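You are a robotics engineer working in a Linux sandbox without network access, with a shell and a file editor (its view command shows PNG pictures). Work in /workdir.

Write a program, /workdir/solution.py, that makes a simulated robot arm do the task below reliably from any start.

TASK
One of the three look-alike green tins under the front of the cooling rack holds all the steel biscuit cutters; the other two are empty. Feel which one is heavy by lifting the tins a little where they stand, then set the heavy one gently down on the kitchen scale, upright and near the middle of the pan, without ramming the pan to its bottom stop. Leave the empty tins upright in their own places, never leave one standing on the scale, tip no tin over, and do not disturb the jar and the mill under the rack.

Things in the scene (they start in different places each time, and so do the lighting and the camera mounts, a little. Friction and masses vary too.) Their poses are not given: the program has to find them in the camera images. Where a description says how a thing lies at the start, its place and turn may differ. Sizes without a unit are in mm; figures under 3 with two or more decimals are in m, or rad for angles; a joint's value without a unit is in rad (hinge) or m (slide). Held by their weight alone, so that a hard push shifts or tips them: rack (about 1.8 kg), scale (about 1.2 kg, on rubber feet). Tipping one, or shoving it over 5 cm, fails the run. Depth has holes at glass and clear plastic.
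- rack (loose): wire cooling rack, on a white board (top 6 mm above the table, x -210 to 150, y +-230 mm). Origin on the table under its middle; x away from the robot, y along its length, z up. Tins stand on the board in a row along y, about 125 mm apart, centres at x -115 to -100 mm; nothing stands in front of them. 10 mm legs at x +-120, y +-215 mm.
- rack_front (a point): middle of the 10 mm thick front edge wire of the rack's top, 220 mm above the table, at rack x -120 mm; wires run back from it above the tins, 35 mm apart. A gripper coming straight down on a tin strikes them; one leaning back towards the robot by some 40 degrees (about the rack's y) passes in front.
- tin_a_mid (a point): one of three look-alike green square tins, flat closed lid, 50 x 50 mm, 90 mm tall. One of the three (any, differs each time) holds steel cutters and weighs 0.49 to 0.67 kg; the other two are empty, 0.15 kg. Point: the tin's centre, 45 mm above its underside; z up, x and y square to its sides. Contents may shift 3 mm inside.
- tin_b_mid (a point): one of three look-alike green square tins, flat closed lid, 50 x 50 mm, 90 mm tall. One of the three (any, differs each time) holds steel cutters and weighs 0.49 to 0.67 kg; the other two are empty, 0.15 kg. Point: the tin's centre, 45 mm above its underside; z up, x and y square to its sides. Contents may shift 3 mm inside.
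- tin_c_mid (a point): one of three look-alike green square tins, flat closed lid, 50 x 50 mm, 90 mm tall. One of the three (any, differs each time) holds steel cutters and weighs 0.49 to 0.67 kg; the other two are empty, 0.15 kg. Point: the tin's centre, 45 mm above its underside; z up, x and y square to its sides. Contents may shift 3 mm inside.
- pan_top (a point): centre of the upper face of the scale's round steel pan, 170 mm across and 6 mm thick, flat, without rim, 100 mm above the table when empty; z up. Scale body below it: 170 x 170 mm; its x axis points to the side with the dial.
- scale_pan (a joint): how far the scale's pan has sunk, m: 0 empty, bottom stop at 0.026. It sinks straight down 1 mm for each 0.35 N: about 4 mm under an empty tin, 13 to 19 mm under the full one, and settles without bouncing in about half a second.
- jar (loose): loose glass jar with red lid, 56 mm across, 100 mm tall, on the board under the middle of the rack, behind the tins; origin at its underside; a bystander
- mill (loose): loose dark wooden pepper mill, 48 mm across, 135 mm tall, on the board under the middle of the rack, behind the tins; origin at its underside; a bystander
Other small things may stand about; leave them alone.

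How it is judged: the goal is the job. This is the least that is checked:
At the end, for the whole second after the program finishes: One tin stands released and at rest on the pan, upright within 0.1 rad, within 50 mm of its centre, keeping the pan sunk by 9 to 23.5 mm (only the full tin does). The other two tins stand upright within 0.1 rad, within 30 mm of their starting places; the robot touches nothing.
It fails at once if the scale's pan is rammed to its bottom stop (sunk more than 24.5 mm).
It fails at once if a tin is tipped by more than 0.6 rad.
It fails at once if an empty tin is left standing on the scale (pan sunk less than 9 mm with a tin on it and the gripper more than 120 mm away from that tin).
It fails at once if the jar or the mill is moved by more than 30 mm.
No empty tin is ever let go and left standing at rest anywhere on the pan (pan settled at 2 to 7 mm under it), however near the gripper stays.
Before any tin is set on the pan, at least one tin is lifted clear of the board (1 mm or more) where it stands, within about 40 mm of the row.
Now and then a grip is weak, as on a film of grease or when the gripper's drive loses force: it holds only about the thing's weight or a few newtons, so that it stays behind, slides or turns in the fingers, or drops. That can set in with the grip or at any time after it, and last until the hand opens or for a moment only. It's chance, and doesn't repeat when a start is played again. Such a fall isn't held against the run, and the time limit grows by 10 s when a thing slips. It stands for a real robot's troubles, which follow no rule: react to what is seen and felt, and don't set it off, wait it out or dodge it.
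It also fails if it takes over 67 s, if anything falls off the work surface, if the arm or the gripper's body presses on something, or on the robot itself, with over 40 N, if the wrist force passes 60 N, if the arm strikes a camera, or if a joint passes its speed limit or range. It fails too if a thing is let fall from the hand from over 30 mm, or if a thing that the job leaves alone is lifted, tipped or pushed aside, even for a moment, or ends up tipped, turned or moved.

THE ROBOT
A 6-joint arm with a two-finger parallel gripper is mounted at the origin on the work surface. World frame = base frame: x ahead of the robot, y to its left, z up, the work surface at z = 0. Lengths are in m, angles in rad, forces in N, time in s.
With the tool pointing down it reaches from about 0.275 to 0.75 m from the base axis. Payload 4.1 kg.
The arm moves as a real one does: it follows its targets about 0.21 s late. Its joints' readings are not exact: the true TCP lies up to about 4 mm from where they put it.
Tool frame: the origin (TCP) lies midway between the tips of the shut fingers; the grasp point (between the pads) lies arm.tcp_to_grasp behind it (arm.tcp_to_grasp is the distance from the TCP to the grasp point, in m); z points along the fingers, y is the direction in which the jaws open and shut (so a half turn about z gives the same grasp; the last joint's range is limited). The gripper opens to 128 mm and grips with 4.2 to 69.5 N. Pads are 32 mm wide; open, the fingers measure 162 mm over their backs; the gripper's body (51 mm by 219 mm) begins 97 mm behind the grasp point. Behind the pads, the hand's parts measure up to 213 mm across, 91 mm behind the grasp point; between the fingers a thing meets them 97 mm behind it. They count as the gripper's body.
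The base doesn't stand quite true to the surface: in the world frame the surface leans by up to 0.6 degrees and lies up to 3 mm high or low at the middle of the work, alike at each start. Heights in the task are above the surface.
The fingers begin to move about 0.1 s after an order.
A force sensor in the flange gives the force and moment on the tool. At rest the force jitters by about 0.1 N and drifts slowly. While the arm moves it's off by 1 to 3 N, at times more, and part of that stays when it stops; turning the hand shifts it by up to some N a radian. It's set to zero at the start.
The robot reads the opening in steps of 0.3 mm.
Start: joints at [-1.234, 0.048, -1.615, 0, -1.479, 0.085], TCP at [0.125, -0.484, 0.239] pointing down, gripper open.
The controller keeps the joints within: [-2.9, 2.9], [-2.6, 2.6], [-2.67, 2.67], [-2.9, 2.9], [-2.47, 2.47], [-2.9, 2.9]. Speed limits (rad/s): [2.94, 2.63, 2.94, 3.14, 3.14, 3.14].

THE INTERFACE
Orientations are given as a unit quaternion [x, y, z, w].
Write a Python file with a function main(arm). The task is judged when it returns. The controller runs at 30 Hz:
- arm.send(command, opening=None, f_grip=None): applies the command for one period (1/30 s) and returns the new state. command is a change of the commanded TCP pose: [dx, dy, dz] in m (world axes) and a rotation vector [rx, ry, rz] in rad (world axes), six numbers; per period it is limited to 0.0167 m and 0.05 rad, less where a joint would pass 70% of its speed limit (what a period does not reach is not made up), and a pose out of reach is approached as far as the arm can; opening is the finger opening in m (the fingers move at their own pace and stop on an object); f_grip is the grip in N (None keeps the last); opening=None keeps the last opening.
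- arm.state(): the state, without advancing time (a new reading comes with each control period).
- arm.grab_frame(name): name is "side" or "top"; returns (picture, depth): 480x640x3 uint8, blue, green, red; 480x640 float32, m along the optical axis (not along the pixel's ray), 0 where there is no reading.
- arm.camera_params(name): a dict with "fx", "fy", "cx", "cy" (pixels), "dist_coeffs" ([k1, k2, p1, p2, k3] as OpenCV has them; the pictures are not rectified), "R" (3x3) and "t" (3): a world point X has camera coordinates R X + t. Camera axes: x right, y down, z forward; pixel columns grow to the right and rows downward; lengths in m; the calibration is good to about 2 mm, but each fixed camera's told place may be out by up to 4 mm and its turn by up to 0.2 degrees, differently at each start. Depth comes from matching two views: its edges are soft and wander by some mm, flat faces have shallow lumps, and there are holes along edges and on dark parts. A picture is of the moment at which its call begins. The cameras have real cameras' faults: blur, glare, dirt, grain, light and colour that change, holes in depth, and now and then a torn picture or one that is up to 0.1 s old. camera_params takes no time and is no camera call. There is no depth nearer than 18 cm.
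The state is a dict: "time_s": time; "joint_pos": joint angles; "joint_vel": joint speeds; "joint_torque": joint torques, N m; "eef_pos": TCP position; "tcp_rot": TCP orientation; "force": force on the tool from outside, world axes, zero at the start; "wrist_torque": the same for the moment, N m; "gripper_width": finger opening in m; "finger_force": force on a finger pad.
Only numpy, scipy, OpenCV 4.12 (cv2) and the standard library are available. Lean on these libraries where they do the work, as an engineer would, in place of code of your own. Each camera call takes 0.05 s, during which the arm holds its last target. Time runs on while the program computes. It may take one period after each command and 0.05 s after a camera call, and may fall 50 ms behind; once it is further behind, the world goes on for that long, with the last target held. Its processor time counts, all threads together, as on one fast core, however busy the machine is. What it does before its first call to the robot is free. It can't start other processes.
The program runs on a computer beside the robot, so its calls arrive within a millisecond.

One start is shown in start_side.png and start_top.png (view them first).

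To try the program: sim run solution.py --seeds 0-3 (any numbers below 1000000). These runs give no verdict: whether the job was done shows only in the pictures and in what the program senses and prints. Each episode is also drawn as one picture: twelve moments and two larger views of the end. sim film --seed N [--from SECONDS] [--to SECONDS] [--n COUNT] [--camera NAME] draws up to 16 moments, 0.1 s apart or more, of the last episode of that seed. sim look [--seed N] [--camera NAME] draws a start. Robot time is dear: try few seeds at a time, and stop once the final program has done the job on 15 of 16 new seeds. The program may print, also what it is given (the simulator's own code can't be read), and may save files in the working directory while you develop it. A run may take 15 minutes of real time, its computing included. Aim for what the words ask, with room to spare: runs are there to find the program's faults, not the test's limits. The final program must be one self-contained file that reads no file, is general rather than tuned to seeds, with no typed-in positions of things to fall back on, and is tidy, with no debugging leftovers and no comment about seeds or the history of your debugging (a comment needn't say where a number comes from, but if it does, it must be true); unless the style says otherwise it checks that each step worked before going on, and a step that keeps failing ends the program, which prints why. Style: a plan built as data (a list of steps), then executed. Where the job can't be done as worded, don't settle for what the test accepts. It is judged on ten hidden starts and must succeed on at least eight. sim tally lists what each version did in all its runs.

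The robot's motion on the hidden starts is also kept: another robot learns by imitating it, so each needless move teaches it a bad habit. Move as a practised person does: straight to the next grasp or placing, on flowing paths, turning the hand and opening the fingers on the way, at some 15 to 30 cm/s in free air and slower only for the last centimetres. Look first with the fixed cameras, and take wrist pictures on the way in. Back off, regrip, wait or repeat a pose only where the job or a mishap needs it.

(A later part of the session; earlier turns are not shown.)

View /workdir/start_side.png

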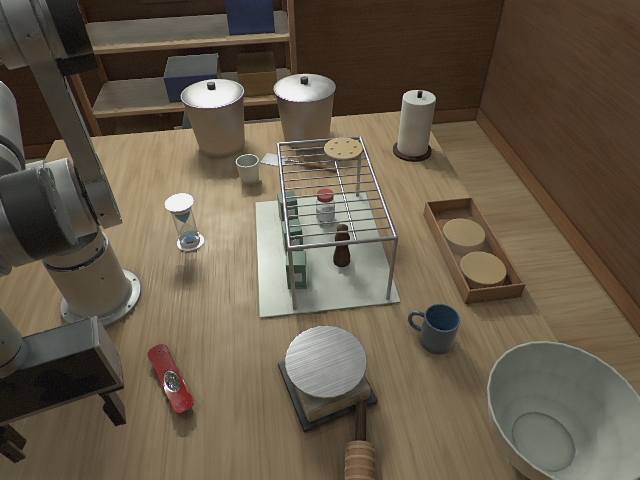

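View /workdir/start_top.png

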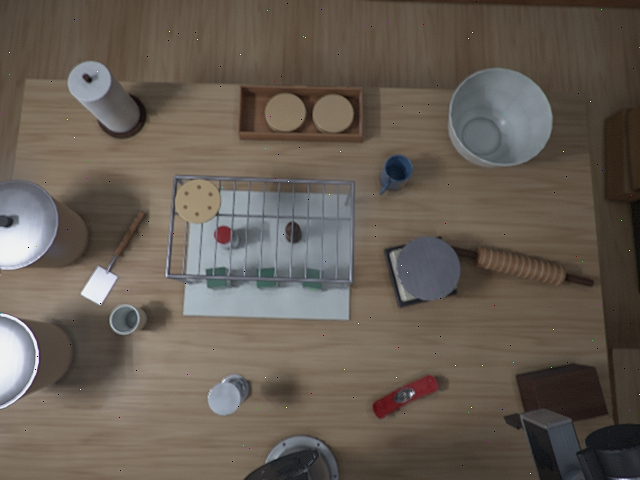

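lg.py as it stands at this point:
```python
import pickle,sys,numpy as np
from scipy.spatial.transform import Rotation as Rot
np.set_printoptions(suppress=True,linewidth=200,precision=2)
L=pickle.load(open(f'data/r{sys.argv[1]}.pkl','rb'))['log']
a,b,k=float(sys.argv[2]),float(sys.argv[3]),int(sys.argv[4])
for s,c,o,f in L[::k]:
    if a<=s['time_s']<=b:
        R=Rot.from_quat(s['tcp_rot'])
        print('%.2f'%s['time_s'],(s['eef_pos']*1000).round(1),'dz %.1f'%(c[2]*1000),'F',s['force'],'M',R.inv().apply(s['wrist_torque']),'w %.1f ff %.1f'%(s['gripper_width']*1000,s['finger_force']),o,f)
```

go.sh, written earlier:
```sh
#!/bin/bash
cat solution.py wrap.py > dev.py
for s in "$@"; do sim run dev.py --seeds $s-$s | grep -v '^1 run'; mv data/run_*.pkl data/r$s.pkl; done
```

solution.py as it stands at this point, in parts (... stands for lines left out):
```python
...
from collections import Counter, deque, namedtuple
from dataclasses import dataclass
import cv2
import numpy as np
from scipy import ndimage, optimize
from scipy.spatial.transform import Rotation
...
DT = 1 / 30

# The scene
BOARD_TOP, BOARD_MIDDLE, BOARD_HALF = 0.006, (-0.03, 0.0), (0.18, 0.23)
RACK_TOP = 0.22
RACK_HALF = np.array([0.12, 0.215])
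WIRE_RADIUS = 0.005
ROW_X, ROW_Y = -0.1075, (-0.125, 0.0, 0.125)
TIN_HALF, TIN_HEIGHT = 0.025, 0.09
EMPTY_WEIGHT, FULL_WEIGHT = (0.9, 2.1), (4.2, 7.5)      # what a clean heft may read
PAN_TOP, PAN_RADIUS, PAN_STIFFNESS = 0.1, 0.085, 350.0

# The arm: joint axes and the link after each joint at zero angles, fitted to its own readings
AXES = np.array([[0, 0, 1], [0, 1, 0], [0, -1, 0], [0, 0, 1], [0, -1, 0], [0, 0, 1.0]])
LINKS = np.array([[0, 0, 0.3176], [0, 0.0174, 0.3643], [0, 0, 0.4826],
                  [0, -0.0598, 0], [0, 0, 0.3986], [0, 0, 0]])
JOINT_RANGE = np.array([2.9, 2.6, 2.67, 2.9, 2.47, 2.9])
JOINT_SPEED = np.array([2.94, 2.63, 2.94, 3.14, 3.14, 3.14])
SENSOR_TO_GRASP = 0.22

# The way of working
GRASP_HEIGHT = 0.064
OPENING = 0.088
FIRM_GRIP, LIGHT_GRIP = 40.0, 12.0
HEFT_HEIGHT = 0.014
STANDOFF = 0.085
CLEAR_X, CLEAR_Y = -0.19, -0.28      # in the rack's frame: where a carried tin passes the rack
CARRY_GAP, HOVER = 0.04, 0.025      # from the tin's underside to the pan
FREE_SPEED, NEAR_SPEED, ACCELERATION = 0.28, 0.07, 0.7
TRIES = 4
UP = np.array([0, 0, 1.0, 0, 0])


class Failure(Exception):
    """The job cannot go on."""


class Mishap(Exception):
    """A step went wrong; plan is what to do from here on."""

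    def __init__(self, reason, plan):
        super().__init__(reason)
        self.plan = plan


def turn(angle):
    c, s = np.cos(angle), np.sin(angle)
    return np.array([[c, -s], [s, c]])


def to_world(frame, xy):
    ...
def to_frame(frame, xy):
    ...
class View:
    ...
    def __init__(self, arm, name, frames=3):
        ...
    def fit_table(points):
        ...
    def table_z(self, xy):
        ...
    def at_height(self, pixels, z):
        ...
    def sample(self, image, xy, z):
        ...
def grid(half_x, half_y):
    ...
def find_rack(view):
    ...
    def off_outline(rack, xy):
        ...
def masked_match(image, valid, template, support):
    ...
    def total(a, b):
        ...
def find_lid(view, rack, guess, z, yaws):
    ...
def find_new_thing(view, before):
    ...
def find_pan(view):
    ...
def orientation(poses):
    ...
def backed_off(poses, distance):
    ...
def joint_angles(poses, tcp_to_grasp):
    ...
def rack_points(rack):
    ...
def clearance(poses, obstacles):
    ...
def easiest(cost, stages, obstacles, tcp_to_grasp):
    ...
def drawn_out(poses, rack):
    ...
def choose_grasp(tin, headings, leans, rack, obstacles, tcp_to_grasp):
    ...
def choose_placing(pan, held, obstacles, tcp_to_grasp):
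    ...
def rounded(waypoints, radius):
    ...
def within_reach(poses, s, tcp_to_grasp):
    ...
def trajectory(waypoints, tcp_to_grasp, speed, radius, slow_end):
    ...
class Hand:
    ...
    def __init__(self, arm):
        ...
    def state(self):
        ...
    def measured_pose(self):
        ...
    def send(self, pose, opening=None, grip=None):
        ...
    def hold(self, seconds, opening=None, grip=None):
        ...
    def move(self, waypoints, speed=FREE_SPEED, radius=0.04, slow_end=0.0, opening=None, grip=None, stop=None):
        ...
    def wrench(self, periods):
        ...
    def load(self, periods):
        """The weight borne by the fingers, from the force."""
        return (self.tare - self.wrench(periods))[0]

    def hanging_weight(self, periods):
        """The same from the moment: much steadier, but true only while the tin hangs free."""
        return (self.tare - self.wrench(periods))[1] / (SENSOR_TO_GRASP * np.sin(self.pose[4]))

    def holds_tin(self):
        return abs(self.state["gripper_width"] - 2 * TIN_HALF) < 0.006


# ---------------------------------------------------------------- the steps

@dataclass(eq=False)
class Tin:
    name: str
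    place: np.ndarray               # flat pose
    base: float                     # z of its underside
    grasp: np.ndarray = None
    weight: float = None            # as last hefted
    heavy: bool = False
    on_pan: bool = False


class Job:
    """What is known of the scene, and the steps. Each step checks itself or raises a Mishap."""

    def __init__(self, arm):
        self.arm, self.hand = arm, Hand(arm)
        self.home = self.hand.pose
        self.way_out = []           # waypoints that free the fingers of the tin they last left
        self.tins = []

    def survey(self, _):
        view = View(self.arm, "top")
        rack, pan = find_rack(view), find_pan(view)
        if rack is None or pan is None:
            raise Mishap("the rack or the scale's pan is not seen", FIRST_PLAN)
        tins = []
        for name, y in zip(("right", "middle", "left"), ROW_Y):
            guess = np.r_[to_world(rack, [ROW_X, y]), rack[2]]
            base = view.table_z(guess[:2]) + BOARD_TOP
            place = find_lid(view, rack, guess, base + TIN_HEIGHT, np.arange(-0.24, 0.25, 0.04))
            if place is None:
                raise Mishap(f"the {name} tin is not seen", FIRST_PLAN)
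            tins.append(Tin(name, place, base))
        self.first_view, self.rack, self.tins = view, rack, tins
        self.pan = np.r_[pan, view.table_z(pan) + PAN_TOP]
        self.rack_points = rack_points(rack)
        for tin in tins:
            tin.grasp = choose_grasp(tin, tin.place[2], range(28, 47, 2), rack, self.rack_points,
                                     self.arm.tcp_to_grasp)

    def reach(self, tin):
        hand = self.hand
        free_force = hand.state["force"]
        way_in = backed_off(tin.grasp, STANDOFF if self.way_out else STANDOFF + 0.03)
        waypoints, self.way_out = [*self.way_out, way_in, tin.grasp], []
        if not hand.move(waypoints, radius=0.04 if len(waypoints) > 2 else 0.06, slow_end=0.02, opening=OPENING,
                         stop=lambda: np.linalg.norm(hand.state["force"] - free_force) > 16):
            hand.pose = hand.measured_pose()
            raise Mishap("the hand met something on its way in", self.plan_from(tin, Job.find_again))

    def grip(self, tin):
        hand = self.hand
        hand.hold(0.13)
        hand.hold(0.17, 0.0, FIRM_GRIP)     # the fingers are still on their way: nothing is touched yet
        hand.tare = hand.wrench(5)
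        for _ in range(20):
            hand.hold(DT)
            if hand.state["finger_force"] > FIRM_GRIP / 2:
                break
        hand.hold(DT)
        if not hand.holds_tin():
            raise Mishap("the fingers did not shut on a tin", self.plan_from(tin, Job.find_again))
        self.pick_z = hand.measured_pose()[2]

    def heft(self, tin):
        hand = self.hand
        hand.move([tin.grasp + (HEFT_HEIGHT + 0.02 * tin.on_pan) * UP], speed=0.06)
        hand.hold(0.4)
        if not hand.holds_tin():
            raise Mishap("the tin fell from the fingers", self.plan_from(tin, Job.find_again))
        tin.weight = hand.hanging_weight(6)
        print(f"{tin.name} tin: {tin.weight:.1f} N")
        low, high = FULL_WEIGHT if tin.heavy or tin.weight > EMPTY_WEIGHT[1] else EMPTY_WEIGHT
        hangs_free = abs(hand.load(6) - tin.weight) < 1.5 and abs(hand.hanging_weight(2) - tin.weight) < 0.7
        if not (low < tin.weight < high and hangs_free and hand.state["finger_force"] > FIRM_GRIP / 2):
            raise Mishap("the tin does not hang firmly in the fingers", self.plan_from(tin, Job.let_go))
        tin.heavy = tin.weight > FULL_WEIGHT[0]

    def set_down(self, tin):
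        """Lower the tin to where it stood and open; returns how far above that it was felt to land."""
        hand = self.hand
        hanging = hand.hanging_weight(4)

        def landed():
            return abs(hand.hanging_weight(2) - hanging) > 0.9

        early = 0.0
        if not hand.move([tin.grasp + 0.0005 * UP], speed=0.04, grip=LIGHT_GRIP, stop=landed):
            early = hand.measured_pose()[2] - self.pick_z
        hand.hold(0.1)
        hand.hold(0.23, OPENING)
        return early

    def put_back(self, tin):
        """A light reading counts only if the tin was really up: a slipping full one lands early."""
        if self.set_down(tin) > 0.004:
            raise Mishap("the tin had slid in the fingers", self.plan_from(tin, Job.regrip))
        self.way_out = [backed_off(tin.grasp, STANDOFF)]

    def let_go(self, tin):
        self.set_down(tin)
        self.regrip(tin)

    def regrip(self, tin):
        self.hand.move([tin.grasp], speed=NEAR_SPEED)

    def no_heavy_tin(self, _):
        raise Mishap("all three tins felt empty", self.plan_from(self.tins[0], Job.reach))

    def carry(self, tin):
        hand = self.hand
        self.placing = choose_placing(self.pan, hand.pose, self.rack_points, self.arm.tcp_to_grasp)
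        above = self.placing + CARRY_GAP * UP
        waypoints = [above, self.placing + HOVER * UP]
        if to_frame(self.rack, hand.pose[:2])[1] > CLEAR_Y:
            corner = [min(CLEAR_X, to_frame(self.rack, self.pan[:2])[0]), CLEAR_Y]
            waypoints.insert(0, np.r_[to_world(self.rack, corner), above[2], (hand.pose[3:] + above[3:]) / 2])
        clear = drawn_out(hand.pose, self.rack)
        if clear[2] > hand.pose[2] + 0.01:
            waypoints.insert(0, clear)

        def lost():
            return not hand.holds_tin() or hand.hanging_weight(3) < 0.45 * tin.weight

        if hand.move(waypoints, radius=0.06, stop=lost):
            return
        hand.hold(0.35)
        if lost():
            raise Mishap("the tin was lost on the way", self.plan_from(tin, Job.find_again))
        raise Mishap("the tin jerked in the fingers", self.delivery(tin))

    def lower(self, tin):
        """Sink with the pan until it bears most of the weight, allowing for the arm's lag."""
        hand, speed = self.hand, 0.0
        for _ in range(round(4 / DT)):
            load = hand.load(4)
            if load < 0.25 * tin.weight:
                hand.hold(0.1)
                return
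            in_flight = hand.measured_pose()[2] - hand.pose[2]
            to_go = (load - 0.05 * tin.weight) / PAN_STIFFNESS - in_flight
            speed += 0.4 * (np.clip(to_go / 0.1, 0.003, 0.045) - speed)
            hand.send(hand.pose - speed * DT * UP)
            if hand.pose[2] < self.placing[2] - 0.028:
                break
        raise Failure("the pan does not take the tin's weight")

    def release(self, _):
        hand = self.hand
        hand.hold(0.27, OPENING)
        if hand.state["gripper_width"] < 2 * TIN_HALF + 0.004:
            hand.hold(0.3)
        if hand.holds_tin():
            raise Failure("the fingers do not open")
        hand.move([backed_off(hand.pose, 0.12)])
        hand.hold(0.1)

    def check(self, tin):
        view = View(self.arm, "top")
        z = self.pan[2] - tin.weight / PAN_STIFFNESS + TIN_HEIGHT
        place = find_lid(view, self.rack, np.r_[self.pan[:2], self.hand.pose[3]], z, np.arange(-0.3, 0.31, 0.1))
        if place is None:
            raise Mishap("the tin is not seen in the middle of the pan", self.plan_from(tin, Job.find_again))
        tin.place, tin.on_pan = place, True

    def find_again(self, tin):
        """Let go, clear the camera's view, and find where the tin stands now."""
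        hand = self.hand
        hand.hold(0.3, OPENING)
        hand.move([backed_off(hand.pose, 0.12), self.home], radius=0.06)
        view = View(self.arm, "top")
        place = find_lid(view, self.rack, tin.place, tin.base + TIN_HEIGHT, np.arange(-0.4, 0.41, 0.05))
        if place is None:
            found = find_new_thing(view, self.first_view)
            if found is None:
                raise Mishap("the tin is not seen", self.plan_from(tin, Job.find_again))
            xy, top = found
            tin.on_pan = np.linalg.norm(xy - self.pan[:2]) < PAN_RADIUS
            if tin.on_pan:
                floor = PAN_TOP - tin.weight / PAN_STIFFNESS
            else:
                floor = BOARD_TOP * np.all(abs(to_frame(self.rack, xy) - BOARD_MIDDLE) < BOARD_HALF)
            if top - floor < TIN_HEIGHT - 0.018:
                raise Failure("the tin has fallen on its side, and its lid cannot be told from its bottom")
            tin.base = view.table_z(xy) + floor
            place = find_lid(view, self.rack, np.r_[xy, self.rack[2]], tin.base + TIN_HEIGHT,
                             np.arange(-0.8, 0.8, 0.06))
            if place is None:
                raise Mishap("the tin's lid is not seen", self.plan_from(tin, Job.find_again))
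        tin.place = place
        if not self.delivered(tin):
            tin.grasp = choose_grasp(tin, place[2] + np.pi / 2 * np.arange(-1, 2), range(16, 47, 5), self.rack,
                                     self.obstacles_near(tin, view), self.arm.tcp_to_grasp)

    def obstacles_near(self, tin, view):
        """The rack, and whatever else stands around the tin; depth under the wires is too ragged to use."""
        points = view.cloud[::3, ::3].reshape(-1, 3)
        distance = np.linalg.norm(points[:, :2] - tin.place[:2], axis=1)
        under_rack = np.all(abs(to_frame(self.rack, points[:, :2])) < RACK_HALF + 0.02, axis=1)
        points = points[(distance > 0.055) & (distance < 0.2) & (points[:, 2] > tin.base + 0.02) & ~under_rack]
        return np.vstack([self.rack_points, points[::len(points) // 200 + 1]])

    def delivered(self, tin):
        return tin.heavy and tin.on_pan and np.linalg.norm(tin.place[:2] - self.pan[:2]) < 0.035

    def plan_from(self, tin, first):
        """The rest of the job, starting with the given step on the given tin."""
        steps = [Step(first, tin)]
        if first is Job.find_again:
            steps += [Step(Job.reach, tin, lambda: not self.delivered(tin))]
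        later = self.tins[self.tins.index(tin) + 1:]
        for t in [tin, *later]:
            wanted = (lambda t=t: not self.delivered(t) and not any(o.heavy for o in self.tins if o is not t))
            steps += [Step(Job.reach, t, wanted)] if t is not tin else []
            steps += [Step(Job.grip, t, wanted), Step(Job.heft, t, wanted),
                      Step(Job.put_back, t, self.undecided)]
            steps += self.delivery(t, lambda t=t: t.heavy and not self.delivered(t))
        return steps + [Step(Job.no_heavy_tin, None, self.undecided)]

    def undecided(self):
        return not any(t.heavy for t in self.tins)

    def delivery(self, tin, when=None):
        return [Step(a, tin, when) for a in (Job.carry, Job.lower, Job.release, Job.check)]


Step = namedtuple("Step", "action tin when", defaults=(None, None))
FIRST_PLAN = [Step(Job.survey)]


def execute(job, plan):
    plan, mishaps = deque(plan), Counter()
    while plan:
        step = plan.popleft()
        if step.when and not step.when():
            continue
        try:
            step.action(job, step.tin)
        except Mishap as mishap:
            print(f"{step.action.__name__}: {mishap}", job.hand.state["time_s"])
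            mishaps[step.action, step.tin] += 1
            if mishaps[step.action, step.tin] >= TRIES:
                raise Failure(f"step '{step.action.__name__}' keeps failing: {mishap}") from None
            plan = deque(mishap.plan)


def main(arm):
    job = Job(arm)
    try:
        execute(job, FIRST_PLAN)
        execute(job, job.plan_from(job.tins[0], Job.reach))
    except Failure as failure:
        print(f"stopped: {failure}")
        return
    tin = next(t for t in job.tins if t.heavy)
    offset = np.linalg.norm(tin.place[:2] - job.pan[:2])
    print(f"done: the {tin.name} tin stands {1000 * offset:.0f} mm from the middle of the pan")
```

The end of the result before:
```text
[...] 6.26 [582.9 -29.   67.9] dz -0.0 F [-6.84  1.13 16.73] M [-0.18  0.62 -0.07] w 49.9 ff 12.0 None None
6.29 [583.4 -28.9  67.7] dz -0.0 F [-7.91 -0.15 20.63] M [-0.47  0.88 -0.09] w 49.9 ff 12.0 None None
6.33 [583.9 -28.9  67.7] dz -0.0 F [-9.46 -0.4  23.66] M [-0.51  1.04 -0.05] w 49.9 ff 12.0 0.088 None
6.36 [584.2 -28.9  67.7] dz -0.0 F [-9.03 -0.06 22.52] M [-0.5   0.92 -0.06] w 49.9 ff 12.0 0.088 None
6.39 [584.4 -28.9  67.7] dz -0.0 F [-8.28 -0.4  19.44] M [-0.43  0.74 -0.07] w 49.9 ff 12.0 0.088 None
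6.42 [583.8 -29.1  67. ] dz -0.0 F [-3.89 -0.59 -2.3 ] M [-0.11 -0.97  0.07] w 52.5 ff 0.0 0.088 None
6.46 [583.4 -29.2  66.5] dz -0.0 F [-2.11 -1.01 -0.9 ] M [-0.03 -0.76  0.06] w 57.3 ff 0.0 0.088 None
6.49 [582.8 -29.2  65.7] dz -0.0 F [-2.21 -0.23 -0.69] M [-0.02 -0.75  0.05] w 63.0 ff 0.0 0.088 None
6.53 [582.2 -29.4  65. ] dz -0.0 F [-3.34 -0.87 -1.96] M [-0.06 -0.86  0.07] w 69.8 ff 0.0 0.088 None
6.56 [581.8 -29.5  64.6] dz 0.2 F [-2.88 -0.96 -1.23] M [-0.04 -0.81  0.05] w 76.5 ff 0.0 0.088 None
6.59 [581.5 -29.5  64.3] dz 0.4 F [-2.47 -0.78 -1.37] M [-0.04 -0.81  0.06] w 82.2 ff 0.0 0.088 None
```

```bash
cd /workdir; python3 - <<'E'
s=open('solution.py').read()
s=s.replace("FIRM_GRIP, LIGHT_GRIP = 40.0, 12.0","FIRM_GRIP, LIGHT_GRIP = 40.0, 8.0")
s=s.replace("(4.2, 7.5)","(4.0, 8.0)")
s=s.replace("ROW_X, ROW_Y = -0.1075, (-0.125, 0.0, 0.125)",'ROW_X, ROW_Y = -0.1075, {"right": -0.125, "middle": 0.0, "left": 0.125}      # in the rack\'s frame')
s=s.replace('''    """A step went wrong; plan is what to do from here on."""

    def __init__(self, reason, plan):
        super().__init__(reason)
        self.plan = plan
''','''    """A step went wrong. After the remedy, if any, the plan goes on at the step named by resume."""

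    def __init__(self, reason, resume, remedy=None):
        super().__init__(reason)
        self.resume, self.remedy = resume, remedy
''')
s=s[:s.index("    def holds_tin")]+'''    def holds_tin(self):
        """A tin caught a little askew keeps the fingers further apart than its width."""
        return -0.006 < self.state["gripper_width"] - 2 * TIN_HALF < 0.012

    def open(self):
        for _ in range(round(1 / DT)):
            self.hold(DT, OPENING)
            if self.state["gripper_width"] > OPENING - 0.02:
                return
        raise Failure("the fingers do not open")


# ---------------------------------------------------------------- the steps

@dataclass(eq=False)
class Tin:
    name: str
    place: np.ndarray = None        # flat pose
    base: float = 0.0               # z of its underside
    grasp: np.ndarray = None
    weight: float = 0.0             # as last hefted
    heavy: bool = False
    on_pan: bool = False


class Job:
    """What is known of the scene, and the steps. A step that goes wrong raises Mishap or Failure."""

    def __init__(self, arm):
        self.arm, self.hand = arm, Hand(arm)
        self.home = self.hand.pose
        self.tins = [Tin(name) for name in ROW_Y]
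        self.first_view = self.rack = self.rack_points = self.pan = None
        self.way_out = []           # waypoints that free the fingers of the tin they last left
        self.pick_z = None          # measured height of the hand at the last grip
        self.placing = None         # hand pose at which the carried tin should meet the pan

    # Conditions of steps

    def none_heavy(self, _):
        return not any(tin.heavy for tin in self.tins)

    def to_deliver(self, tin):
        return tin.heavy and not (tin.on_pan and np.linalg.norm(tin.place[:2] - self.pan[:2]) < 0.035)

    def to_lift(self, tin):
        return self.none_heavy(tin) or self.to_deliver(tin)

    # Steps

    def survey(self, _):
        view = View(self.arm, "top")
        rack, pan = find_rack(view), find_pan(view)
        if rack is None or pan is None:
            raise Mishap("the rack or the scale's pan is not seen", Job.survey)
        self.first_view, self.rack, self.rack_points = view, rack, rack_points(rack)
        self.pan = np.r_[pan, view.table_z(pan) + PAN_TOP]
        for tin in self.tins:
            guess = np.r_[to_world(rack, [ROW_X, ROW_Y[tin.name]]), rack[2]]
            tin.base = view.table_z(guess[:2]) + BOARD_TOP
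            tin.place = find_lid(view, rack, guess, tin.base + TIN_HEIGHT, np.arange(-0.24, 0.25, 0.04))
            if tin.place is None:
                raise Mishap(f"the {tin.name} tin is not seen", Job.survey)
            tin.grasp = choose_grasp(tin, tin.place[2], range(28, 47, 2), rack, self.rack_points,
                                     self.arm.tcp_to_grasp)

    def reach(self, tin):
        hand = self.hand
        free_force = hand.state["force"]
        extra = 0.0 if self.way_out else 0.025      # a long way in swings wider
        waypoints = [*self.way_out, backed_off(tin.grasp, STANDOFF + extra), tin.grasp]
        self.way_out = []
        if not hand.move(waypoints, radius=0.04 + extra, slow_end=0.02, opening=OPENING,
                         stop=lambda: np.linalg.norm(hand.state["force"] - free_force) > 16):
            hand.send(hand.measured_pose())
            raise Mishap("the hand met something on its way in", Job.reach, Job.find_again)

    def grip(self, tin):
        hand = self.hand
        hand.hold(0.13)
        hand.hold(0.17, 0.0, FIRM_GRIP)
        hand.tare = hand.wrench(5)          # the arm has settled and the fingers have not arrived yet
        for _ in range(round(0.6 / DT)):
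            hand.hold(DT)
            if hand.state["finger_force"] > FIRM_GRIP / 2:
                break
        hand.hold(DT)
        if not hand.holds_tin():
            raise Mishap("the fingers did not shut on a tin", Job.reach, Job.find_again)
        self.pick_z = hand.measured_pose()[2]

    def heft(self, tin):
        hand = self.hand
        pan_rise = tin.weight / PAN_STIFFNESS if tin.on_pan else 0.0
        hand.move([tin.grasp + (HEFT_HEIGHT + pan_rise) * UP], speed=0.06)
        hand.hold(0.4)
        if not hand.holds_tin():
            raise Mishap("the tin fell from the fingers", Job.reach, Job.find_again)
        weight = hand.hanging_weight(6)
        print(f"{tin.name} tin: {weight:.1f} N")
        low, high = FULL_WEIGHT if tin.heavy or weight > EMPTY_WEIGHT[1] else EMPTY_WEIGHT
        hangs_free = abs(hand.load(6) - weight) < 1.5 and abs(hand.hanging_weight(2) - weight) < 0.7
        if not (low < weight < high and hangs_free and hand.state["finger_force"] > FIRM_GRIP / 2):
            raise Mishap("the tin does not hang firmly in the fingers", Job.grip, Job.let_go)
        tin.weight, tin.heavy = weight, weight > FULL_WEIGHT[0]

    def put_back(self, tin):
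        """A light reading counts only if the tin was really up: a full one that stayed behind lands early."""
        if self.set_down(tin) > 0.005:
            raise Mishap("the tin had slid in the fingers", Job.grip, Job.realign)
        self.way_out = [backed_off(tin.grasp, STANDOFF)]

    def carry(self, tin):
        hand = self.hand
        self.placing = choose_placing(self.pan, hand.pose, self.rack_points, self.arm.tcp_to_grasp)
        above = self.placing + CARRY_GAP * UP
        waypoints = [above, self.placing + HOVER * UP]
        if to_frame(self.rack, hand.pose[:2])[1] > CLEAR_Y and not tin.on_pan:
            corner = [min(CLEAR_X, to_frame(self.rack, self.pan[:2])[0]), CLEAR_Y]
            waypoints.insert(0, np.r_[to_world(self.rack, corner), above[2], (hand.pose[3:] + above[3:]) / 2])
        clear = drawn_out(hand.pose, self.rack)
        if clear[2] > hand.pose[2] + 0.01 and not tin.on_pan:
            waypoints.insert(0, clear)

        def lost():
            return not hand.holds_tin() or hand.hanging_weight(3) < 0.45 * tin.weight

        if hand.move(waypoints, radius=0.06, stop=lost):
            return
        hand.hold(0.35)
        if lost():
            raise Mishap("the tin was lost on the way", Job.reach, Job.find_again)
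        raise Mishap("the tin jerked in the fingers", Job.carry)

    def lower(self, tin):
        """Sink with the pan until it bears most of the weight, allowing for the arm's lag."""
        hand, speed = self.hand, 0.0
        while hand.load(4) > 0.25 * tin.weight:
            if hand.pose[2] < self.placing[2] - 0.028:
                raise Failure("the pan does not take the tin's weight")
            in_flight = hand.measured_pose()[2] - hand.pose[2]
            to_go = (hand.load(4) - 0.05 * tin.weight) / PAN_STIFFNESS - in_flight
            speed += 0.4 * (np.clip(to_go / 0.1, 0.003, 0.045) - speed)
            hand.send(hand.pose - speed * DT * UP)
        hand.hold(0.1)

    def release(self, _):
        self.hand.open()
        self.hand.move([backed_off(self.hand.pose, 0.12)])
        self.hand.hold(0.1)

    def check(self, tin):
        view = View(self.arm, "top")
        z = self.pan[2] - tin.weight / PAN_STIFFNESS + TIN_HEIGHT
        place = find_lid(view, self.rack, np.r_[self.pan[:2], self.hand.pose[3]], z, np.arange(-0.3, 0.31, 0.1))
        if place is None:
            raise Mishap("the tin is not seen in the middle of the pan", Job.reach, Job.find_again)
        tin.place, tin.on_pan = place, True
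        for other in self.tins:
            if other is not tin and self.find_in_place(other, view) is None:
                print(f"warning: the {other.name} tin is not seen in its place")

    def start_over(self, _):
        raise Mishap("all three tins felt empty", Job.reach)

    # Remedies

    def realign(self, tin):
        self.hand.move([tin.grasp], speed=NEAR_SPEED)

    def let_go(self, tin):
        self.set_down(tin)
        self.realign(tin)

    def find_again(self, tin):
        """Let go, clear the camera's view, and find where the tin stands now."""
        hand = self.hand
        hand.open()
        if np.linalg.norm(hand.pose - self.home) > 0.01:
            hand.move([backed_off(hand.pose, 0.12), self.home], radius=0.06)
        view = View(self.arm, "top")
        place = self.find_in_place(tin, view)
        tin.place = self.find_elsewhere(tin, view) if place is None else place
        if self.to_lift(tin):
            tin.grasp = choose_grasp(tin, tin.place[2] + np.pi / 2 * np.arange(-1, 2), range(18, 47, 4),
                                     self.rack, self.obstacles_near(tin, view), self.arm.tcp_to_grasp)

    # Helpers of the steps

    def set_down(self, tin):
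        """Lower the tin to where it stood and open; returns how far above that it was felt to land.

        The grip is light, so that a tin that lands early slides in the fingers and is not pressed down."""
        hand = self.hand
        hanging = hand.hanging_weight(4)
        arrived = hand.move([tin.grasp + 0.0005 * UP], speed=0.04, grip=LIGHT_GRIP,
                            stop=lambda: abs(hand.hanging_weight(2) - hanging) > 0.9)
        early = 0.0 if arrived else hand.measured_pose()[2] - self.pick_z
        hand.open()
        return early

    def find_in_place(self, tin, view):
        return find_lid(view, self.rack, tin.place, tin.base + TIN_HEIGHT, np.arange(-0.3, 0.31, 0.06))

    def find_elsewhere(self, tin, view):
        found = find_new_thing(view, self.first_view)
        if found is None:
            raise Mishap("the tin is not seen", Job.reach, Job.find_again)
        xy, top = found
        on_pan = np.linalg.norm(xy - self.pan[:2]) < PAN_RADIUS
        on_board = np.all(abs(to_frame(self.rack, xy) - BOARD_MIDDLE) < BOARD_HALF)
        floor = PAN_TOP - tin.weight / PAN_STIFFNESS if on_pan else BOARD_TOP * on_board
        if top - floor < TIN_HEIGHT - 0.018:
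            raise Failure("the tin has fallen on its side, and its lid cannot be told from its bottom")
        base = view.table_z(xy) + floor
        place = find_lid(view, self.rack, np.r_[xy, self.rack[2]], base + TIN_HEIGHT, np.arange(-0.8, 0.8, 0.06))
        if place is None:
            raise Mishap("the tin's lid is not seen", Job.reach, Job.find_again)
        tin.base, tin.on_pan = base, on_pan
        return place

    def obstacles_near(self, tin, view):
        """The rack, and whatever else stands around the tin; depth under the wires is too ragged to use."""
        points = view.cloud[::3, ::3].reshape(-1, 3)
        distance = np.linalg.norm(points[:, :2] - tin.place[:2], axis=1)
        under_rack = np.all(abs(to_frame(self.rack, points[:, :2])) < RACK_HALF + 0.02, axis=1)
        points = points[(distance > 0.055) & (distance < 0.2) & (points[:, 2] > tin.base + 0.02) & ~under_rack]
        return np.vstack([self.rack_points, points[::len(points) // 200 + 1]])


# ---------------------------------------------------------------- the plan

Step = namedtuple("Step", "action tin when", defaults=(None, None))

PER_TIN = [
    (Job.reach, Job.to_lift),
    (Job.grip, Job.to_lift),
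    (Job.heft, Job.to_lift),
    (Job.put_back, Job.none_heavy),
    (Job.carry, Job.to_deliver),
    (Job.lower, Job.to_deliver),
    (Job.release, Job.to_deliver),
    (Job.check, Job.to_deliver),
]


def build_plan(tins):
    """Look, then try the tins, nearest first, until the heavy one is in hand and can be delivered."""
    return [Step(Job.survey),
            *(Step(action, tin, when) for tin in tins for action, when in PER_TIN),
            Step(Job.start_over, when=Job.none_heavy)]


def execute(job, plan):
    todo, mishaps = deque(plan), Counter()
    while todo:
        step = todo.popleft()
        if step.when and not step.when(job, step.tin):
            continue
        try:
            step.action(job, step.tin)
        except Mishap as mishap:
            print(f"{step.action.__name__}: {mishap}")
            mishaps[step] += 1
            if mishaps[step] >= TRIES:
                raise Failure(f"step '{step.action.__name__}' keeps failing: {mishap}") from None
            resume = next(s for s in plan if s.action is mishap.resume and step.tin in (None, s.tin))
            todo = deque(plan[plan.index(resume):])
            if mishap.remedy:
                todo.appendleft(Step(mishap.remedy, step.tin))


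def main(arm):
    job = Job(arm)
    try:
        execute(job, build_plan(job.tins))
    except Failure as failure:
        print(f"stopped: {failure}")
        return
    tin = next(t for t in job.tins if t.heavy)
    offset = np.linalg.norm(tin.place[:2] - job.pan[:2])
    print(f"done: the {tin.name} tin stands {1000 * offset:.0f} mm from the middle of the pan")
'''
open('solution.py','w').write(s)
E
./go.sh 100 101 102 103 104 105
cat > st.py <<'E'
import pickle,sys,numpy as np
for s in sys.argv[1:]:
    L=pickle.load(open(f'data/r{s}.pkl','rb'))['log']
    w=np.array([l[0]['gripper_width'] for l in L]);F=np.array([l[0]['force'] for l in L]);ff=np.array([l[0]['finger_force'] for l in L]);z=np.array([l[0]['eef_pos'][2] for l in L])
    h=(w<.063).astype(int);on=np.where(np.diff(h)==1)[0];off=np.where(np.diff(h)==-1)[0]
    o=''
    for a,b in zip(on,off): o+='[w %.1f-%.1f ffmin %.0f] '%(w[a+5]*1e3,w[b-5]*1e3,ff[a+5:a+25].min())
    a,b=on[-1],off[-1]
    print(s,o,'tare drift %.2f, load at release %.2f, z %.1f'%(F[b:b+5,2].mean()-F[a-9:a-4,2].mean(),F[b:b+5,2].mean()-F[b-6:b-3,2].mean(),z[b]*1e3))
E
python3 st.py 100 101 102 103 104 105
```

```text
seed 100: ran (16.68 s, 1.0 s of it while the program computed)
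  peaks (forces smoothed over 0.04 s; joint_speed as a share of its limit): {'wrist_N': 8.47, 'joint_speed': 0.45}
  printed:
    right tin: 1.7 N
    middle tin: 5.9 N
    done: the middle tin stands 1 mm from the middle of the pan
seed 100 drawn, picture: /workdir/pics/film_43_100.png
seed 101: ran (21.64 s, 1.02 s of it while the program computed)
  peaks (forces smoothed over 0.04 s; joint_speed as a share of its limit): {'wrist_N': 9.66, 'joint_speed': 0.45}
  printed:
    right tin: 1.8 N
    middle tin: 1.7 N
    left tin: 5.5 N
    done: the left tin stands 4 mm from the middle of the pan
seed 101 drawn, picture: /workdir/pics/film_44_101.png
seed 102: ran (12.32 s, 0.97 s of it while the program computed)
  peaks (forces smoothed over 0.04 s; joint_speed as a share of its limit): {'wrist_N': 7.55, 'joint_speed': 0.44}
  printed:
    right tin: 6.0 N
    done: the right tin stands 7 mm from the middle of the pan
seed 102 drawn, picture: /workdir/pics/film_45_102.png
seed 103: ran (16.73 s, 0.98 s of it while the program computed)
  peaks (forces smoothed over 0.04 s; joint_speed as a share of its limit): {'wrist_N': 6.73, 'joint_speed': 0.44}
  printed:
    right tin: 1.7 N
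    middle tin: 5.4 N
    done: the middle tin stands 11 mm from the middle of the pan
seed 103 drawn, picture: /workdir/pics/film_46_103.png
seed 104: ran (21.42 s, 0.91 s of it while the program computed)
  peaks (forces smoothed over 0.04 s; joint_speed as a share of its limit): {'wrist_N': 7.41, 'joint_speed': 0.45}
  printed:
    right tin: 1.6 N
    middle tin: 1.6 N
    left tin: 6.0 N
    done: the left tin stands 8 mm from the middle of the pan
seed 104 drawn, picture: /workdir/pics/film_47_104.png
seed 105: ran (12.92 s, 1.0 s of it while the program computed)
  peaks (forces smoothed over 0.04 s; joint_speed as a share of its limit): {'wrist_N': 7.52, 'joint_speed': 0.45}
  printed:
    right tin: 6.0 N
    done: the right tin stands 9 mm from the middle of the pan
seed 105 drawn, picture: /workdir/pics/film_48_105.png
100 [w 50.6-50.6 ffmin 40] [w 49.9-49.9 ffmin 40]  tare drift 0.44, load at release 1.71, z 153.2
101 [w 49.9-49.9 ffmin 3] [w 50.2-50.6 ffmin 40] [w 49.9-49.9 ffmin 40]  tare drift 0.19, load at release 1.41, z 150.7
102 [w 49.9-49.9 ffmin 40]  tare drift 0.42, load at release 1.73, z 150.6
103 [w 50.9-50.9 ffmin 39] [w 50.2-49.9 ffmin 17]  tare drift -0.18, load at release 0.96, z 152.0
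104 [w 51.2-51.2 ffmin 39] [w 50.6-50.9 ffmin 40] [w 49.9-49.9 ffmin 40]  tare drift -0.05, load at release 0.88, z 149.5
105 [w 51.2-51.2 ffmin 39]  tare drift 0.07, load at release 0.56, z 142.9
```

```bash
cd /workdir; python3 lg.py 101 4.7 6.9 2; echo; python3 lg.py 103 8.6 10.4 2; echo; python3 lg.py 105 8.3 10.6 3; python3 -c "
import cv2,numpy as np
cv2.imwrite('m1.png',np.vstack([np.hstack([cv2.imread(f'pics/film_{43+i}_{100+i}.png')[675+60:-40,600+150:-100] for i in r]) for r in ((0,1,2),(3,4,5))]))"
```

View /workdir/m1.png

```text
4.70 [589.5  13.6  64. ] dz 0.0 F [-0.8  -3.35 -1.39] M [ 0.07 -0.7   0.16] w 88.0 ff 0.0 0.0 40.0
4.77 [589.8  13.5  63.9] dz 0.0 F [-0.94 -3.34 -0.92] M [ 0.06 -0.7   0.17] w 81.0 ff 0.0 0.0 40.0
4.83 [590.   13.5  63.9] dz 0.0 F [-0.84 -3.19 -0.97] M [ 0.08 -0.7   0.18] w 68.5 ff 0.0 None None
4.90 [590.1  13.5  63.8] dz 0.0 F [-0.37 -3.11 -0.91] M [ 0.08 -0.69  0.16] w 54.7 ff 0.0 None None
4.97 [590.3  13.4  63.7] dz 0.0 F [-2.06 -2.95  2.56] M [ 0.02 -0.48  0.13] w 49.9 ff 40.0 None None
5.03 [590.6  13.5  63.7] dz 0.3 F [-2.22 -3.16  4.02] M [-0.02 -0.37  0.12] w 49.9 ff 40.0 None None
5.10 [590.7  13.5  63.7] dz 1.1 F [-2.51 -3.4   4.18] M [-0.03 -0.36  0.11] w 49.9 ff 40.0 None None
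5.17 [590.6  13.4  63.6] dz 1.7 F [-0.21 -2.78 -0.65] M [ 0.13 -0.55  0.16] w 49.9 ff 5.5 None None
5.23 [589.7  13.2  63.3] dz 1.9 F [-0.16 -3.2  -1.95] M [ 0.11 -0.67  0.16] w 49.9 ff 3.1 None None
5.30 [588.8  13.1  64.1] dz 1.3 F [-0.42 -2.77 -1.98] M [ 0.11 -0.76  0.16] w 49.9 ff 3.0 None None
5.37 [588.6  13.1  66.7] dz 0.5 F [-0.54 -3.41 -3.5 ] M [ 0.06 -0.94  0.18] w 49.9 ff 40.0 None None
5.43 [589.3  13.2  70.6] dz 0.1 F [-0.79 -3.75 -4.06] M [ 0.08 -0.92  0.18] w 49.9 ff 40.0 None None
5.50 [590.4  13.3  74.5] dz -0.0 F [-0.32 -3.59 -4.01] M [ 0.08 -0.88  0.16] w 49.9 ff 40.0 None None
5.57 [591.1  13.4  77. ] dz -0.0 F [-0.17 -3.6  -3.2 ] M [ 0.08 -0.87  0.18] w 49.9 ff 40.0 None None
5.63 [591.   13.4  77.6] dz -0.0 F [-0.28 -3.02 -2.95] M [ 0.09 -0.9   0.19] w 49.9 ff 40.0 None None
5.70 [590.5  13.4  77.2] dz -0.0 F [-0.66 -2.98 -2.95] M [ 0.08 -0.91  0.17] w 49.9 ff 40.0 None None
5.77 [590.2  13.4  76.9] dz -0.0 F [-0.47 -3.06 -3.06] M [ 0.09 -0.92  0.18] w 49.9 ff 40.0 None None
5.83 [590.   13.3  76.5] dz -0.0 F [-0.41 -3.05 -3.36] M [ 0.07 -0.92  0.16] w 49.9 ff 40.0 None None
5.90 [589.9  13.3  76.4] dz -0.3 F [-0.69 -3.27 -3.02] M [ 0.08 -0.91  0.17] w 49.9 ff 8.0 None 8.0
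5.97 [589.9  13.3  76.3] dz -0.8 F [-0.92 -3.15 -2.93] M [ 0.07 -0.92  0.16] w 49.9 ff 8.0 None 8.0
6.03 [589.8  13.3  76.1] dz -1.2 F [-0.93 -3.06 -2.65] M [ 0.06 -0.92  0.17] w 49.9 ff 8.0 None 8.0
6.10 [590.1  13.4  75.8] dz -1.3 F [-1.07 -3.11 -2.99] M [ 0.07 -0.89  0.18] w 49.9 ff 8.0 None 8.0
6.17 [590.5  13.5  74.7] dz -1.3 F [-1.03 -2.94 -2.15] M [ 0.06 -0.86  0.18] w 49.9 ff 8.0 None 8.0
6.23 [590.4  13.6  72.6] dz -1.1 F [-0.66 -3.16 -2.81] M [ 0.05 -0.86  0.18] w 49.9 ff 8.0 None 8.0
6.30 [590.   13.5  69.7] dz -0.5 F [-0.1  -2.21 -2.25] M [ 0.08 -0.9   0.18] w 49.9 ff 8.0 None 8.0
6.37 [589.5  13.4  66.6] dz -0.1 F [-0.47 -2.72 -2.5 ] M [ 0.06 -0.9   0.17] w 49.9 ff 8.0 None 8.0
6.43 [589.6  13.4  64.7] dz 0.0 F [-2.17 -2.73 11.08] M [0.26 0.3  0.09] w 49.9 ff 8.0 0.088 None
6.50 [590.   13.4  63.8] dz 0.0 F [-1.4  -3.8  -2.16] M [ 0.05 -0.86  0.16] w 52.5 ff 0.0 0.088 None
6.57 [589.6  13.4  62.9] dz 0.0 F [-0.78 -3.23 -1.24] M [ 0.06 -0.72  0.16] w 63.0 ff 0.0 0.088 None
6.63 [589.6  13.4  62.7] dz 0.2 F [-0.48 -3.52 -1.06] M [ 0.07 -0.7   0.16] w 76.5 ff 0.0 0.088 None
6.70 [589.7  13.4  62.8] dz 0.6 F [-0.6  -2.99 -0.62] M [ 0.06 -0.7   0.17] w 85.1 ff 0.0 0.088 None
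6.77 [589.6  13.4  62.8] dz 1.6 F [-0.49 -2.95 -1.11] M [ 0.06 -0.71  0.17] w 87.4 ff 0.0 0.088 None
6.83 [589.4  13.3  63.3] dz 2.7 F [ 0.   -2.97 -1.18] M [ 0.08 -0.69  0.15] w 87.7 ff 0.0 0.088 None
6.90 [587.8  13.   64.3] dz 4.2 F [-0.2  -3.42 -1.71] M [ 0.08 -0.71  0.17] w 88.0 ff 0.0 0.088 None

8.64 [571.1 121.4  64.9] dz 0.0 F [-1.34  1.62  0.25] M [ 0.04 -0.7   0.02] w 85.4 ff 0.0 0.0 40.0
8.71 [571.4 121.6  64.9] dz 0.0 F [-1.52  1.77  0.57] M [ 0.05 -0.7   0.02] w 74.9 ff 0.0 None None
8.78 [571.5 121.6  64.9] dz 0.0 F [-1.65  2.04  0.59] M [ 0.05 -0.69  0.02] w 61.8 ff 0.0 None None
8.84 [571.6 121.6  64.7] dz 0.0 F [-2.92  1.57  3.29] M [-0.16 -0.73 -0.05] w 50.2 ff 39.4 None None
8.91 [571.8 121.6  64.7] dz 0.1 F [-3.77  1.49  6.73] M [-0.22 -0.51 -0.08] w 50.2 ff 39.4 None None
8.97 [572.  121.7  64.7] dz 0.7 F [-3.94  1.26  6.93] M [-0.29 -0.48 -0.08] w 50.2 ff 39.4 None None
9.04 [572.  121.7  64.7] dz 1.5 F [-1.01  1.11  1.77] M [-0.22 -0.45 -0.05] w 49.9 ff 31.3 None None
9.11 [571.8 121.6  64.7] dz 2.0 F [-0.03  3.25  1.37] M [ 0.16 -0.35 -0.06] w 49.9 ff 17.9 None None
9.18 [570.9 121.   64.8] dz 1.6 F [-0.85  2.48 -2.21] M [ 0.12 -0.79 -0.02] w 49.9 ff 17.3 None None
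9.24 [570.2 120.4  66.3] dz 0.9 F [-0.65  2.37 -2.06] M [ 0.13 -0.85 -0.03] w 49.9 ff 17.3 None None
9.31 [570.1 120.   69.2] dz 0.2 F [-1.45  2.02 -5.1 ] M [ 0.03 -1.4   0.02] w 49.9 ff 40.0 None None
9.38 [570.8 120.4  72.9] dz 0.0 F [-1.57  2.04 -5.48] M [ 0.07 -1.33  0.01] w 49.9 ff 40.0 None None
9.44 [571.8 121.1  76.2] dz 0.0 F [-1.49  1.94 -5.13] M [ 0.07 -1.25  0.03] w 49.9 ff 40.0 None None
9.51 [572.2 121.4  77.9] dz 0.0 F [-1.35  1.61 -5.36] M [ 0.09 -1.25  0.01] w 49.9 ff 40.0 None None
9.57 [572.  121.5  78.1] dz 0.0 F [-1.59  2.31 -5.04] M [ 0.09 -1.31  0.02] w 49.9 ff 40.0 None None
9.64 [571.5 121.3  77.7] dz 0.0 F [-1.73  2.23 -5.44] M [ 0.07 -1.34  0.01] w 49.9 ff 40.0 None None
9.71 [571.3 121.3  77.4] dz 0.0 F [-1.45  2.14 -5.18] M [ 0.05 -1.32  0.02] w 49.9 ff 40.0 None None
9.78 [571.2 121.2  77.2] dz 0.2 F [-1.69  1.66 -4.99] M [ 0.06 -1.31  0.02] w 49.9 ff 40.0 None None
9.84 [571.1 121.2  77.1] dz 0.6 F [-1.44  1.97 -4.56] M [ 0.05 -1.32  0.03] w 49.9 ff 40.0 None None
9.91 [570.9 121.2  77. ] dz 1.6 F [-1.05  2.09 -4.89] M [ 0.05 -1.31  0.02] w 49.9 ff 40.0 None None
9.97 [570.3 121.1  77.2] dz 2.7 F [-0.93  1.89 -4.98] M [ 0.06 -1.29  0.01] w 49.9 ff 40.0 None None
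10.04 [568.9 120.9  78.3] dz 4.1 F [-0.53  2.08 -6.04] M [ 0.07 -1.27  0.01] w 49.9 ff 40.0 None None
10.11 [566.2 120.5  80.8] dz 5.3 F [ 0.21  2.84 -5.78] M [ 0.07 -1.28  0.01] w 49.9 ff 40.0 None None
10.18 [562.  120.1  85.5] dz 6.5 F [ 0.64  2.14 -5.63] M [ 0.05 -1.3   0.02] w 49.9 ff 40.0 None None
10.24 [556.3 119.7  92.9] dz 7.3 F [-0.16  1.13 -4.98] M [ 0.08 -1.3   0.  ] w 49.9 ff 40.0 None None
10.31 [549.3 119.4 102.9] dz 7.4 F [-0.06  1.45 -6.05] M [ 0.07 -1.3   0.02] w 49.9 ff 40.0 None None
10.38 [540.9 119.2 115.3] dz 6.7 F [-0.48  3.21 -6.08] M [ 0.07 -1.3   0.01] w 49.9 ff 40.0 None None

8.37 [ 511.  -231.9  192. ] dz -2.0 F [-5.04 -3.61 -9.15] M [-0.19 -1.27  0.17] w 51.2 ff 39.5 None None
8.47 [ 513.2 -245.6  189.2] dz -1.2 F [-4.42 -2.8  -8.  ] M [-0.29 -1.2   0.15] w 51.2 ff 39.5 None None
8.57 [ 513.9 -251.6  184.5] dz -0.3 F [-4.99 -2.14 -8.44] M [-0.16 -1.3   0.16] w 51.2 ff 39.5 None None
8.67 [ 513.9 -252.8  180.7] dz -1.0 F [-5.55 -1.67 -8.5 ] M [-0.02 -1.39  0.16] w 51.2 ff 39.5 None None
8.77 [ 514.4 -253.3  179.7] dz -1.4 F [-5.64 -1.89 -7.89] M [ 0.01 -1.32  0.18] w 51.2 ff 39.5 None None
8.87 [ 515.4 -254.4  178.7] dz -1.5 F [-5.6  -1.12 -6.79] M [-0.03 -1.25  0.15] w 51.2 ff 39.5 None None
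8.97 [ 515.5 -255.   175. ] dz -0.9 F [-4.82 -0.8  -7.68] M [-0.05 -1.28  0.16] w 51.2 ff 39.5 None None
9.07 [ 514.8 -255.   169.5] dz -1.3 F [-5.06 -1.97 -8.12] M [-0.01 -1.33  0.2 ] w 51.2 ff 39.5 None None
9.17 [ 514.4 -255.1  165.1] dz -1.5 F [-5.2  -1.74 -7.92] M [-0.02 -1.34  0.17] w 51.2 ff 39.5 None None
9.27 [ 514.6 -255.4  161.7] dz -1.5 F [-5.25 -1.68 -7.67] M [-0.01 -1.31  0.17] w 51.2 ff 39.5 None None
9.37 [ 514.8 -255.7  158.1] dz -1.5 F [-4.05 -1.3  -7.52] M [-0.02 -1.3   0.17] w 51.2 ff 39.5 None None
9.47 [ 514.9 -255.8  153.9] dz -1.2 F [-4.91 -0.41 -5.58] M [ 0.   -1.11  0.14] w 51.2 ff 39.5 None None
9.57 [ 514.9 -255.8  149.6] dz -0.4 F [-5.96 -0.71 -4.  ] M [-0.01 -0.98  0.13] w 51.2 ff 39.5 None None
9.67 [ 514.8 -255.8  145.8] dz -0.2 F [-5.18 -1.46 -4.07] M [-0.09 -0.74  0.11] w 51.2 ff 39.5 None None
9.77 [ 514.8 -255.8  143.7] dz -0.0 F [-4.91 -1.56 -2.57] M [-0.12 -0.67  0.1 ] w 51.2 ff 39.5 None None
9.87 [ 514.8 -255.8  143. ] dz -0.0 F [-5.47 -1.68 -2.95] M [-0.12 -0.77  0.1 ] w 51.2 ff 39.5 0.088 None
9.97 [ 514.9 -255.8  142.9] dz -0.0 F [-5.02 -1.45 -2.06] M [ 0.   -0.57  0.17] w 58.2 ff 0.0 0.088 None
10.07 [ 515.  -255.9  142.9] dz 0.2 F [-5.27 -1.19 -1.92] M [-0.   -0.56  0.17] w 77.4 ff 0.0 None None
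10.17 [ 514.9 -255.8  142.8] dz 1.0 F [-5.14 -1.44 -2.32] M [ 0.   -0.57  0.17] w 86.7 ff 0.0 None None
10.27 [ 514.3 -255.7  142.7] dz 2.7 F [-5.15 -1.58 -2.27] M [-0.02 -0.56  0.17] w 88.0 ff 0.0 None None
10.37 [ 511.5 -254.9  144.3] dz 4.7 F [-4.97 -1.51 -2.74] M [ 0.01 -0.58  0.18] w 88.0 ff 0.0 None None
10.47 [ 505.9 -254.5  150.6] dz 6.5 F [-5.03 -1.15 -3.71] M [ 0.01 -0.59  0.18] w 88.0 ff 0.0 None None
10.57 [ 497.1 -254.4  163.4] dz 6.9 F [-4.25 -0.01 -2.29] M [ 0.02 -0.58  0.18] w 88.0 ff 0.0 None None
```

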